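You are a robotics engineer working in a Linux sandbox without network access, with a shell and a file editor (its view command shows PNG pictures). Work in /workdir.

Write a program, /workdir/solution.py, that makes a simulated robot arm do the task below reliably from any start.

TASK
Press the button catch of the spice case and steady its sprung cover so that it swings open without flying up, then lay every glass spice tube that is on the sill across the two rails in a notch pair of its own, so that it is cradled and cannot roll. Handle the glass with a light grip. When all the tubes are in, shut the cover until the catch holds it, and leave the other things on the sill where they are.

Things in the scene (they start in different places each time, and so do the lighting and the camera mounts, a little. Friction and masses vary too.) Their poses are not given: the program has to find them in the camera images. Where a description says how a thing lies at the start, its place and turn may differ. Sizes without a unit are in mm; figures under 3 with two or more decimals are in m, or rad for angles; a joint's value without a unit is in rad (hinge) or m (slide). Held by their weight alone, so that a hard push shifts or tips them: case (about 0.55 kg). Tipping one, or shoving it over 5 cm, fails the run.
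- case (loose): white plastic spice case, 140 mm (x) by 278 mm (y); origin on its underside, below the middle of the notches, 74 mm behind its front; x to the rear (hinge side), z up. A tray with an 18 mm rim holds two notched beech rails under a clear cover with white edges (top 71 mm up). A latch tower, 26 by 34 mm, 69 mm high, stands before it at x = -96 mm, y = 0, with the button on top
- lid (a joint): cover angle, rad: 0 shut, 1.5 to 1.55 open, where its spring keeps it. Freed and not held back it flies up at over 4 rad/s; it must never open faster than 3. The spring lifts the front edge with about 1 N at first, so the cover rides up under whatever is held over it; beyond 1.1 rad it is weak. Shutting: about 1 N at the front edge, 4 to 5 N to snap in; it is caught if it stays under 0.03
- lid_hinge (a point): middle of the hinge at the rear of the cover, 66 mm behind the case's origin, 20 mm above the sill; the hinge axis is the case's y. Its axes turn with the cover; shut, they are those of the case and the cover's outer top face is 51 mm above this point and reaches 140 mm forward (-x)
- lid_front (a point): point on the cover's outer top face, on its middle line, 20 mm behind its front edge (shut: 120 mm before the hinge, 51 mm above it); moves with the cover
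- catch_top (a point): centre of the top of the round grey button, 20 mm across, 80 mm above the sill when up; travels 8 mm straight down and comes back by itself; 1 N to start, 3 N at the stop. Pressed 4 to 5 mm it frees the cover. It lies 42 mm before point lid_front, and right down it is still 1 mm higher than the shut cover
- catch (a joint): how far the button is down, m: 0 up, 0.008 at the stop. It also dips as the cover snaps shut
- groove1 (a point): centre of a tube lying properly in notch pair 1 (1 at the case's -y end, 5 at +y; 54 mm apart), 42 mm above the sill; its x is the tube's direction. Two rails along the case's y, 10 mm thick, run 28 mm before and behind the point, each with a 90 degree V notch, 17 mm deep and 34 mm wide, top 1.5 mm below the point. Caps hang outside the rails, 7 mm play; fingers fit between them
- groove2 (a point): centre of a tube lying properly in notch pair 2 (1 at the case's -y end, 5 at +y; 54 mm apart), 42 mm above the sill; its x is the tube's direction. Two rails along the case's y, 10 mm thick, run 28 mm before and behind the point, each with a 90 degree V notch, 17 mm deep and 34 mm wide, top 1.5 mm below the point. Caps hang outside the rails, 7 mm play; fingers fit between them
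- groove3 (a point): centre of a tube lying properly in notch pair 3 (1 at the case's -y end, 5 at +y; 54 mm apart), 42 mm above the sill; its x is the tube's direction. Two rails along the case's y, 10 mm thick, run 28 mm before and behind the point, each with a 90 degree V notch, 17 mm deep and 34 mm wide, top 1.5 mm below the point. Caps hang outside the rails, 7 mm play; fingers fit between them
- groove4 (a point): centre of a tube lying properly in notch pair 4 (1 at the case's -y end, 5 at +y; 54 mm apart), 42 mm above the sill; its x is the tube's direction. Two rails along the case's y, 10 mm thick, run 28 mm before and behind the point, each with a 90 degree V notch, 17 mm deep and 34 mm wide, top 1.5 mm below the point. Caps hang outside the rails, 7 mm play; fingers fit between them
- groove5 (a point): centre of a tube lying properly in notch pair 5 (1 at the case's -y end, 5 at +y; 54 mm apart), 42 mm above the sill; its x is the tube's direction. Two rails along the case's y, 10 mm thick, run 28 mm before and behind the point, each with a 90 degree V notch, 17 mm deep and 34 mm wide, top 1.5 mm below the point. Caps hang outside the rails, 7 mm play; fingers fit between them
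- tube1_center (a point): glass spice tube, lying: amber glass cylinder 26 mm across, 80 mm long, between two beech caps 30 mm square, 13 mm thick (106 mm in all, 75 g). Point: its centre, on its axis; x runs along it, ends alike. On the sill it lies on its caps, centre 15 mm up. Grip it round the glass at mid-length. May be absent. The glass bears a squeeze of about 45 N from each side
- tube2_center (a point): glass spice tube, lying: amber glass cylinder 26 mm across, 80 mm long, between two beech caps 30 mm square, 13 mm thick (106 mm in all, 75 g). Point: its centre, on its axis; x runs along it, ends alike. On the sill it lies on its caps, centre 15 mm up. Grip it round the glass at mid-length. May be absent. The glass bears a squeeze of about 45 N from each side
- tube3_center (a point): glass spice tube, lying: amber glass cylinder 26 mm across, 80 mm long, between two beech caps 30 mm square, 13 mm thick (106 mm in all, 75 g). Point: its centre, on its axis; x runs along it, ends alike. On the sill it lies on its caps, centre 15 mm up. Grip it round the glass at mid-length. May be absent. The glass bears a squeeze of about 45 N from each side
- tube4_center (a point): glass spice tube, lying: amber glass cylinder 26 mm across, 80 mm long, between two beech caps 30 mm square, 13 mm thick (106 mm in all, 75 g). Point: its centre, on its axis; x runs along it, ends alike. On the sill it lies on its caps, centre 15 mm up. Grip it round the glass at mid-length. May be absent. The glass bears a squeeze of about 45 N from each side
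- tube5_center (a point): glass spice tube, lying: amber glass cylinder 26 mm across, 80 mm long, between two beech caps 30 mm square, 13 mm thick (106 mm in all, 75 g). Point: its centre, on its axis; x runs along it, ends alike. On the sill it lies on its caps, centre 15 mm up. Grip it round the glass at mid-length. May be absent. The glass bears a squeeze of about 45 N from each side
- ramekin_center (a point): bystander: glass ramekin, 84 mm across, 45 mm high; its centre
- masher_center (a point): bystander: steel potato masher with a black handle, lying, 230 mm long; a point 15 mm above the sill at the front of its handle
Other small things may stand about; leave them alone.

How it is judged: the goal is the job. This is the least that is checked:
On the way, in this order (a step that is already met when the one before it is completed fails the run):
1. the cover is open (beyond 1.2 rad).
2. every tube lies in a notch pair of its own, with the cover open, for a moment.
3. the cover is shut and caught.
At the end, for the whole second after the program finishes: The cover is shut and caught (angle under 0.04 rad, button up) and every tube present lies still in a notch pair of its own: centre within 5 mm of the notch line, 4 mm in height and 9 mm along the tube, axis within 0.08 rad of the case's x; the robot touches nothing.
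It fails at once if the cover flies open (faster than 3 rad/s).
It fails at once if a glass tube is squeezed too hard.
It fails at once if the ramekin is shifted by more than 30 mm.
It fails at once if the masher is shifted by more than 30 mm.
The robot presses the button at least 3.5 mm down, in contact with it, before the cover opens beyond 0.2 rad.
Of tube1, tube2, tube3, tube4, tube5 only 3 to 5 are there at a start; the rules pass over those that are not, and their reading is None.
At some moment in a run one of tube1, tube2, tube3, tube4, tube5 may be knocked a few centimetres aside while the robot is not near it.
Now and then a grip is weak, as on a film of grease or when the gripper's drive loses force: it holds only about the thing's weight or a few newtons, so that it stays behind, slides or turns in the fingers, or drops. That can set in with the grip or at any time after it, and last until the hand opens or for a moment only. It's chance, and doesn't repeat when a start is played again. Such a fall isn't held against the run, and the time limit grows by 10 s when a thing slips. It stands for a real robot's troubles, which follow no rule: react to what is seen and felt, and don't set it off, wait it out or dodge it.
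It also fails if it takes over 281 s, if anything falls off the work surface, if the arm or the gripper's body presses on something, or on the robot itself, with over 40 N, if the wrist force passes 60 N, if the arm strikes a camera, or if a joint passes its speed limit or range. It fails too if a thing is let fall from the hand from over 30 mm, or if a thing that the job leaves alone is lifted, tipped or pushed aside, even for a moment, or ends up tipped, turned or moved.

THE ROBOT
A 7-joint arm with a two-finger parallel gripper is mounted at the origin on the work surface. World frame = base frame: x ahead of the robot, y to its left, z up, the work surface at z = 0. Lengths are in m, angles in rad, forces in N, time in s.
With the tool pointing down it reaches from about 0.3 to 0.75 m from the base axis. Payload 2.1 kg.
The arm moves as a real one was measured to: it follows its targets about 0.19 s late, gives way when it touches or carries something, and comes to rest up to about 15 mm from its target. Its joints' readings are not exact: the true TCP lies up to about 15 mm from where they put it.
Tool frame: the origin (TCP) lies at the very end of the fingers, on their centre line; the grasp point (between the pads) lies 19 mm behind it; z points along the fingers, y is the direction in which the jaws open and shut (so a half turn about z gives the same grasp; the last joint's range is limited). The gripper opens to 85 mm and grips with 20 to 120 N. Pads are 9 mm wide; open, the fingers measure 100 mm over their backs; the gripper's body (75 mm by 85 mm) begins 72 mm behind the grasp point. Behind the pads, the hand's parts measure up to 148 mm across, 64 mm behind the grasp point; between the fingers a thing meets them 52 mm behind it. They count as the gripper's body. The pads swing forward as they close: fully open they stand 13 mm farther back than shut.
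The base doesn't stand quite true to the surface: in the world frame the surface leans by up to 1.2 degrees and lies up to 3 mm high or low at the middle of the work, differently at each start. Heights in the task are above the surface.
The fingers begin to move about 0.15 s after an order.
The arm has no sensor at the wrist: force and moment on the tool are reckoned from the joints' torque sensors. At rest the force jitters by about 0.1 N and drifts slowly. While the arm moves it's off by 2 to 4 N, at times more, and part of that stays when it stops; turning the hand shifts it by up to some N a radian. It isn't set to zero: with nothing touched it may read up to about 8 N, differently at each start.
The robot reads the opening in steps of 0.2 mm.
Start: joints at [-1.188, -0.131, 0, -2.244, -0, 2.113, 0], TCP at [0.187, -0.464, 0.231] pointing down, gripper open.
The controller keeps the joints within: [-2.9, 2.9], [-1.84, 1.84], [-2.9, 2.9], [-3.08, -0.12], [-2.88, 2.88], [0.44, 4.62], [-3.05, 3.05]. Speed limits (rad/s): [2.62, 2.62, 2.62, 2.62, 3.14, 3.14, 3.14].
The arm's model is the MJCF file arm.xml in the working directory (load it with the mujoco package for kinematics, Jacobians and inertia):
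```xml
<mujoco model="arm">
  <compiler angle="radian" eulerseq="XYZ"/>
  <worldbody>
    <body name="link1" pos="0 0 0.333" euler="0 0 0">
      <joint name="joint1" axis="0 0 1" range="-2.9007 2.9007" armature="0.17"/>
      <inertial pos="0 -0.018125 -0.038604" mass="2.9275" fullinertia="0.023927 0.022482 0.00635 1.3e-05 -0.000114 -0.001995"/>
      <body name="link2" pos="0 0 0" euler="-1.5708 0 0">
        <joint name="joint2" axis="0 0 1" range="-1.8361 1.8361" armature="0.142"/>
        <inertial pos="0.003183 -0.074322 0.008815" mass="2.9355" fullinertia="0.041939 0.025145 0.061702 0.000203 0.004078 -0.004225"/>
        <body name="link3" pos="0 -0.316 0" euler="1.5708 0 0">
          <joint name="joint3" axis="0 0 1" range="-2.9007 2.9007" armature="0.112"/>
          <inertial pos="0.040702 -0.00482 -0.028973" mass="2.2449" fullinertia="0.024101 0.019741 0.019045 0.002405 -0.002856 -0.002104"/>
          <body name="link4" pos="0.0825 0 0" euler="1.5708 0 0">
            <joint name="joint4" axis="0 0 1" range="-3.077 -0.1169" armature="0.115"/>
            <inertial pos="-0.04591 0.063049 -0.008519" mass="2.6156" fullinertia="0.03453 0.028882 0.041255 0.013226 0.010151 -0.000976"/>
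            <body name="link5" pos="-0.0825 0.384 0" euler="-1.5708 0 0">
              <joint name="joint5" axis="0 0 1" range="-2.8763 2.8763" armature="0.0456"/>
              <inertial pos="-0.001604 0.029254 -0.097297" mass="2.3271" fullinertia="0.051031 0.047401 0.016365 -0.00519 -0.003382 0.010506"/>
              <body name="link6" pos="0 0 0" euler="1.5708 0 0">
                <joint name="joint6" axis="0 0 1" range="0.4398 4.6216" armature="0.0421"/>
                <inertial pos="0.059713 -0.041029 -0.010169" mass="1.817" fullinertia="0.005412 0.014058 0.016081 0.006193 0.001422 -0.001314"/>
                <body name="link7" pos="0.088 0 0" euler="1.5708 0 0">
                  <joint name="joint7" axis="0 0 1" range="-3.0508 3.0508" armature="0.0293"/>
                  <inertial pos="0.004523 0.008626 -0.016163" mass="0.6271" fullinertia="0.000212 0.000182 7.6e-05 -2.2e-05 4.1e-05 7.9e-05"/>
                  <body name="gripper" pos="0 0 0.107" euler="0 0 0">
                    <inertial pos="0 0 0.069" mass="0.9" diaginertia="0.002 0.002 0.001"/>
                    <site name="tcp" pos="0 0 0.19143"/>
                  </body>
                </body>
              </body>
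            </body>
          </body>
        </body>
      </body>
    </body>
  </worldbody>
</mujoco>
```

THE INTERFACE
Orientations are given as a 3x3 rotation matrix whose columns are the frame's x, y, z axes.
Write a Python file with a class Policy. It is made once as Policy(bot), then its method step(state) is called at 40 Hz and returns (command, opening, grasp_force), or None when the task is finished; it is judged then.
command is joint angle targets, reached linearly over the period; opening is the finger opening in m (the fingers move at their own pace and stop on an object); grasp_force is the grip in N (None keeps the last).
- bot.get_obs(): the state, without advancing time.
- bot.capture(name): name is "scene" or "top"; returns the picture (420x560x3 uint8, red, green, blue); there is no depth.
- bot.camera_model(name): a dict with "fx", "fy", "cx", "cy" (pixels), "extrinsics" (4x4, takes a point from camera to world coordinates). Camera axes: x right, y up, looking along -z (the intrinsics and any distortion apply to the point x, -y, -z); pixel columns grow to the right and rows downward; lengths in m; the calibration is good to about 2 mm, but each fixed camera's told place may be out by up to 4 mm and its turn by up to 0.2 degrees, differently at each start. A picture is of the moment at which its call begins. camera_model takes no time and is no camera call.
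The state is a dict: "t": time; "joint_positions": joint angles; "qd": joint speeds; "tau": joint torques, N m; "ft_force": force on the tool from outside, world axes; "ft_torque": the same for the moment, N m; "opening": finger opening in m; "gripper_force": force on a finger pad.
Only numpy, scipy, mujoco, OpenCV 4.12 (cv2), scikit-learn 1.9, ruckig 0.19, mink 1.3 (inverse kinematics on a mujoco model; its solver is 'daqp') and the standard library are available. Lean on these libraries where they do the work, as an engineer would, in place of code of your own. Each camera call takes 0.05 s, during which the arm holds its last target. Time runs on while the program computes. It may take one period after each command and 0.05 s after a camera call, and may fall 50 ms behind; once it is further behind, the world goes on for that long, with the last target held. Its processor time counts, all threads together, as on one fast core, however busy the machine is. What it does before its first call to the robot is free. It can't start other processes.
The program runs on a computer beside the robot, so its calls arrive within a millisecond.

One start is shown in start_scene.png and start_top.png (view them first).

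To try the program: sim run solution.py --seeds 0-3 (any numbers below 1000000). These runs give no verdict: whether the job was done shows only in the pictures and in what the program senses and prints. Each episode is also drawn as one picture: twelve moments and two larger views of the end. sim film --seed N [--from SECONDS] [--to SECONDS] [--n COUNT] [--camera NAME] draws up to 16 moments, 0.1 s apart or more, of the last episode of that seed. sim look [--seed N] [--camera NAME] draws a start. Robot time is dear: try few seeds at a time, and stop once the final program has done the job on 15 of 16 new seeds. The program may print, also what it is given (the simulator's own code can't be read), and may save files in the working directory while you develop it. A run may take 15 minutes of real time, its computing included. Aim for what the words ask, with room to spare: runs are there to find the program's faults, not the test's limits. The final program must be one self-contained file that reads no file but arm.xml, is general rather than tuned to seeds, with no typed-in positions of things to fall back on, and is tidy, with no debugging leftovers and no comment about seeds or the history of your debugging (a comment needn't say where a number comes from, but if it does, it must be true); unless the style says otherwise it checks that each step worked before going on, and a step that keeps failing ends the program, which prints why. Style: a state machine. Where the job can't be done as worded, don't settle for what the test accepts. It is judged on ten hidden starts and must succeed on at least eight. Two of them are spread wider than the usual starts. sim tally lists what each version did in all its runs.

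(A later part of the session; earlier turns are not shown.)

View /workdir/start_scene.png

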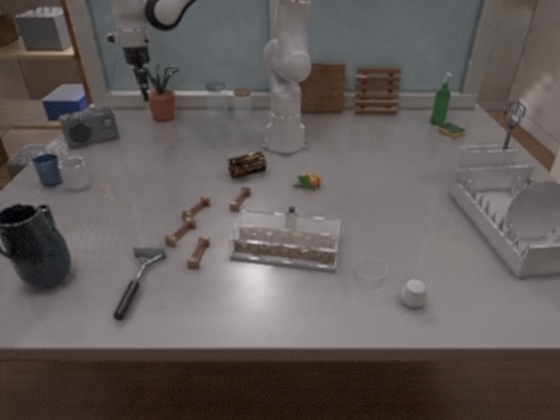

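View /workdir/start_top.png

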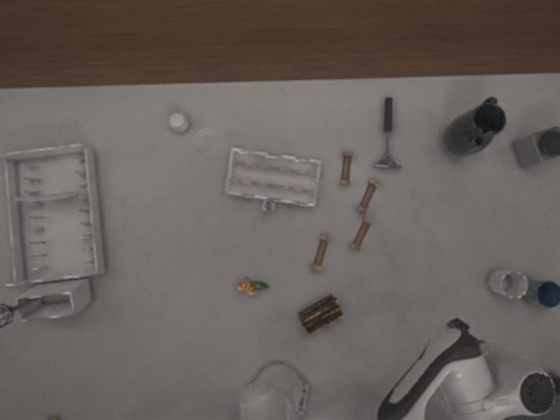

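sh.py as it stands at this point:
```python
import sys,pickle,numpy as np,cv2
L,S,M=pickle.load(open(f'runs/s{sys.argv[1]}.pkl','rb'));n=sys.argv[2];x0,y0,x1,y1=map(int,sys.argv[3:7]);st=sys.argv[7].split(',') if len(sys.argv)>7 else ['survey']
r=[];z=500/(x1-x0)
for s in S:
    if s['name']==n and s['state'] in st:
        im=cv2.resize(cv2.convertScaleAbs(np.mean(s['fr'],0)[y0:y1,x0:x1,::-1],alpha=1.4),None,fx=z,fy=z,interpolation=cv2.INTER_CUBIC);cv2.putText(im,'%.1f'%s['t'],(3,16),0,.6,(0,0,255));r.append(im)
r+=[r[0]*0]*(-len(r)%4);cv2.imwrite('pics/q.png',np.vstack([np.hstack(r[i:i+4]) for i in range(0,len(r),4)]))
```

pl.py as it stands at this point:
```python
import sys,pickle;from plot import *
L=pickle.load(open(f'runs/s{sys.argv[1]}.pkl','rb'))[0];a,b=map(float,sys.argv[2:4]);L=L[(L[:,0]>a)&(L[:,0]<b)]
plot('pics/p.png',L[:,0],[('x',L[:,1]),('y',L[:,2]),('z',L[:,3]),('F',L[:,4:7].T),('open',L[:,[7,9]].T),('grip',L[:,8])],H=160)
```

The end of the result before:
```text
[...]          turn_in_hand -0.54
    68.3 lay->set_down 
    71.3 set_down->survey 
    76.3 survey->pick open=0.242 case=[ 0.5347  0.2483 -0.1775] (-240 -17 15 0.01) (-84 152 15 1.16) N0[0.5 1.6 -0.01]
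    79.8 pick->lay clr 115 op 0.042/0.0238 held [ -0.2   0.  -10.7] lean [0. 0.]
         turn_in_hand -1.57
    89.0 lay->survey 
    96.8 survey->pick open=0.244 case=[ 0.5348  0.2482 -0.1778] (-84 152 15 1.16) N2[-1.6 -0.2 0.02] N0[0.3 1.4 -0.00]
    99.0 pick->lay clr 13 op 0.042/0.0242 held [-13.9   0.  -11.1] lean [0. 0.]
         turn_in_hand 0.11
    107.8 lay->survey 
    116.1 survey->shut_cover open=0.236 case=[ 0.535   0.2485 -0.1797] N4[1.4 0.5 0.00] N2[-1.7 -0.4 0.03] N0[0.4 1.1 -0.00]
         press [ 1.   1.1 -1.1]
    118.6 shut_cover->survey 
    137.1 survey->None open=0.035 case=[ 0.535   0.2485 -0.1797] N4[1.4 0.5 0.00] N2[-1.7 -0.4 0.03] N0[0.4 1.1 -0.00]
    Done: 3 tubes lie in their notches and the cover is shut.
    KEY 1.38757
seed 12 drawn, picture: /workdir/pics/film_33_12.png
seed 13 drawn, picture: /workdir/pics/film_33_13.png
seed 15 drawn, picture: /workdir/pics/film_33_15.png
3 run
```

```bash
cd /workdir; python sh.py 12 top 110 90 420 300; cp pics/q.png pics/q2.png; python sh.py 15 scene 270 110 430 270 lay,measure;  cp pics/q.png pics/q3.png; python sh.py 15 top 110 120 260 260; python pl.py 15 17 32; ls -la runs; sim tally | tail -2
```

View /workdir/pics/q2.png

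View /workdir/pics/q3.png

View /workdir/pics/q.png

View /workdir/pics/p.png

```text
total 227188
drwxr-xr-x 2 agent agent     4096 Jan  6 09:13 .
drwxr-xr-x 5 agent agent     4096 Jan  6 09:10 ..
-rw-r--r-- 1 agent agent 48915200 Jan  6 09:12 s12.pkl
-rw-r--r-- 1 agent agent 67108864 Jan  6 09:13 s13.pkl
-rw-r--r-- 1 agent agent 58996905 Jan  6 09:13 s15.pkl
-rw-r--r-- 1 agent agent 57605697 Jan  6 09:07 s3.pkl
version 6, dev.py: 3 runs, on seeds 12-13,15; peak wrist force 17 N, highest fall 0 mm, largest shift of a thing to be left alone 0 mm
The program as it stands hasn't run.
```

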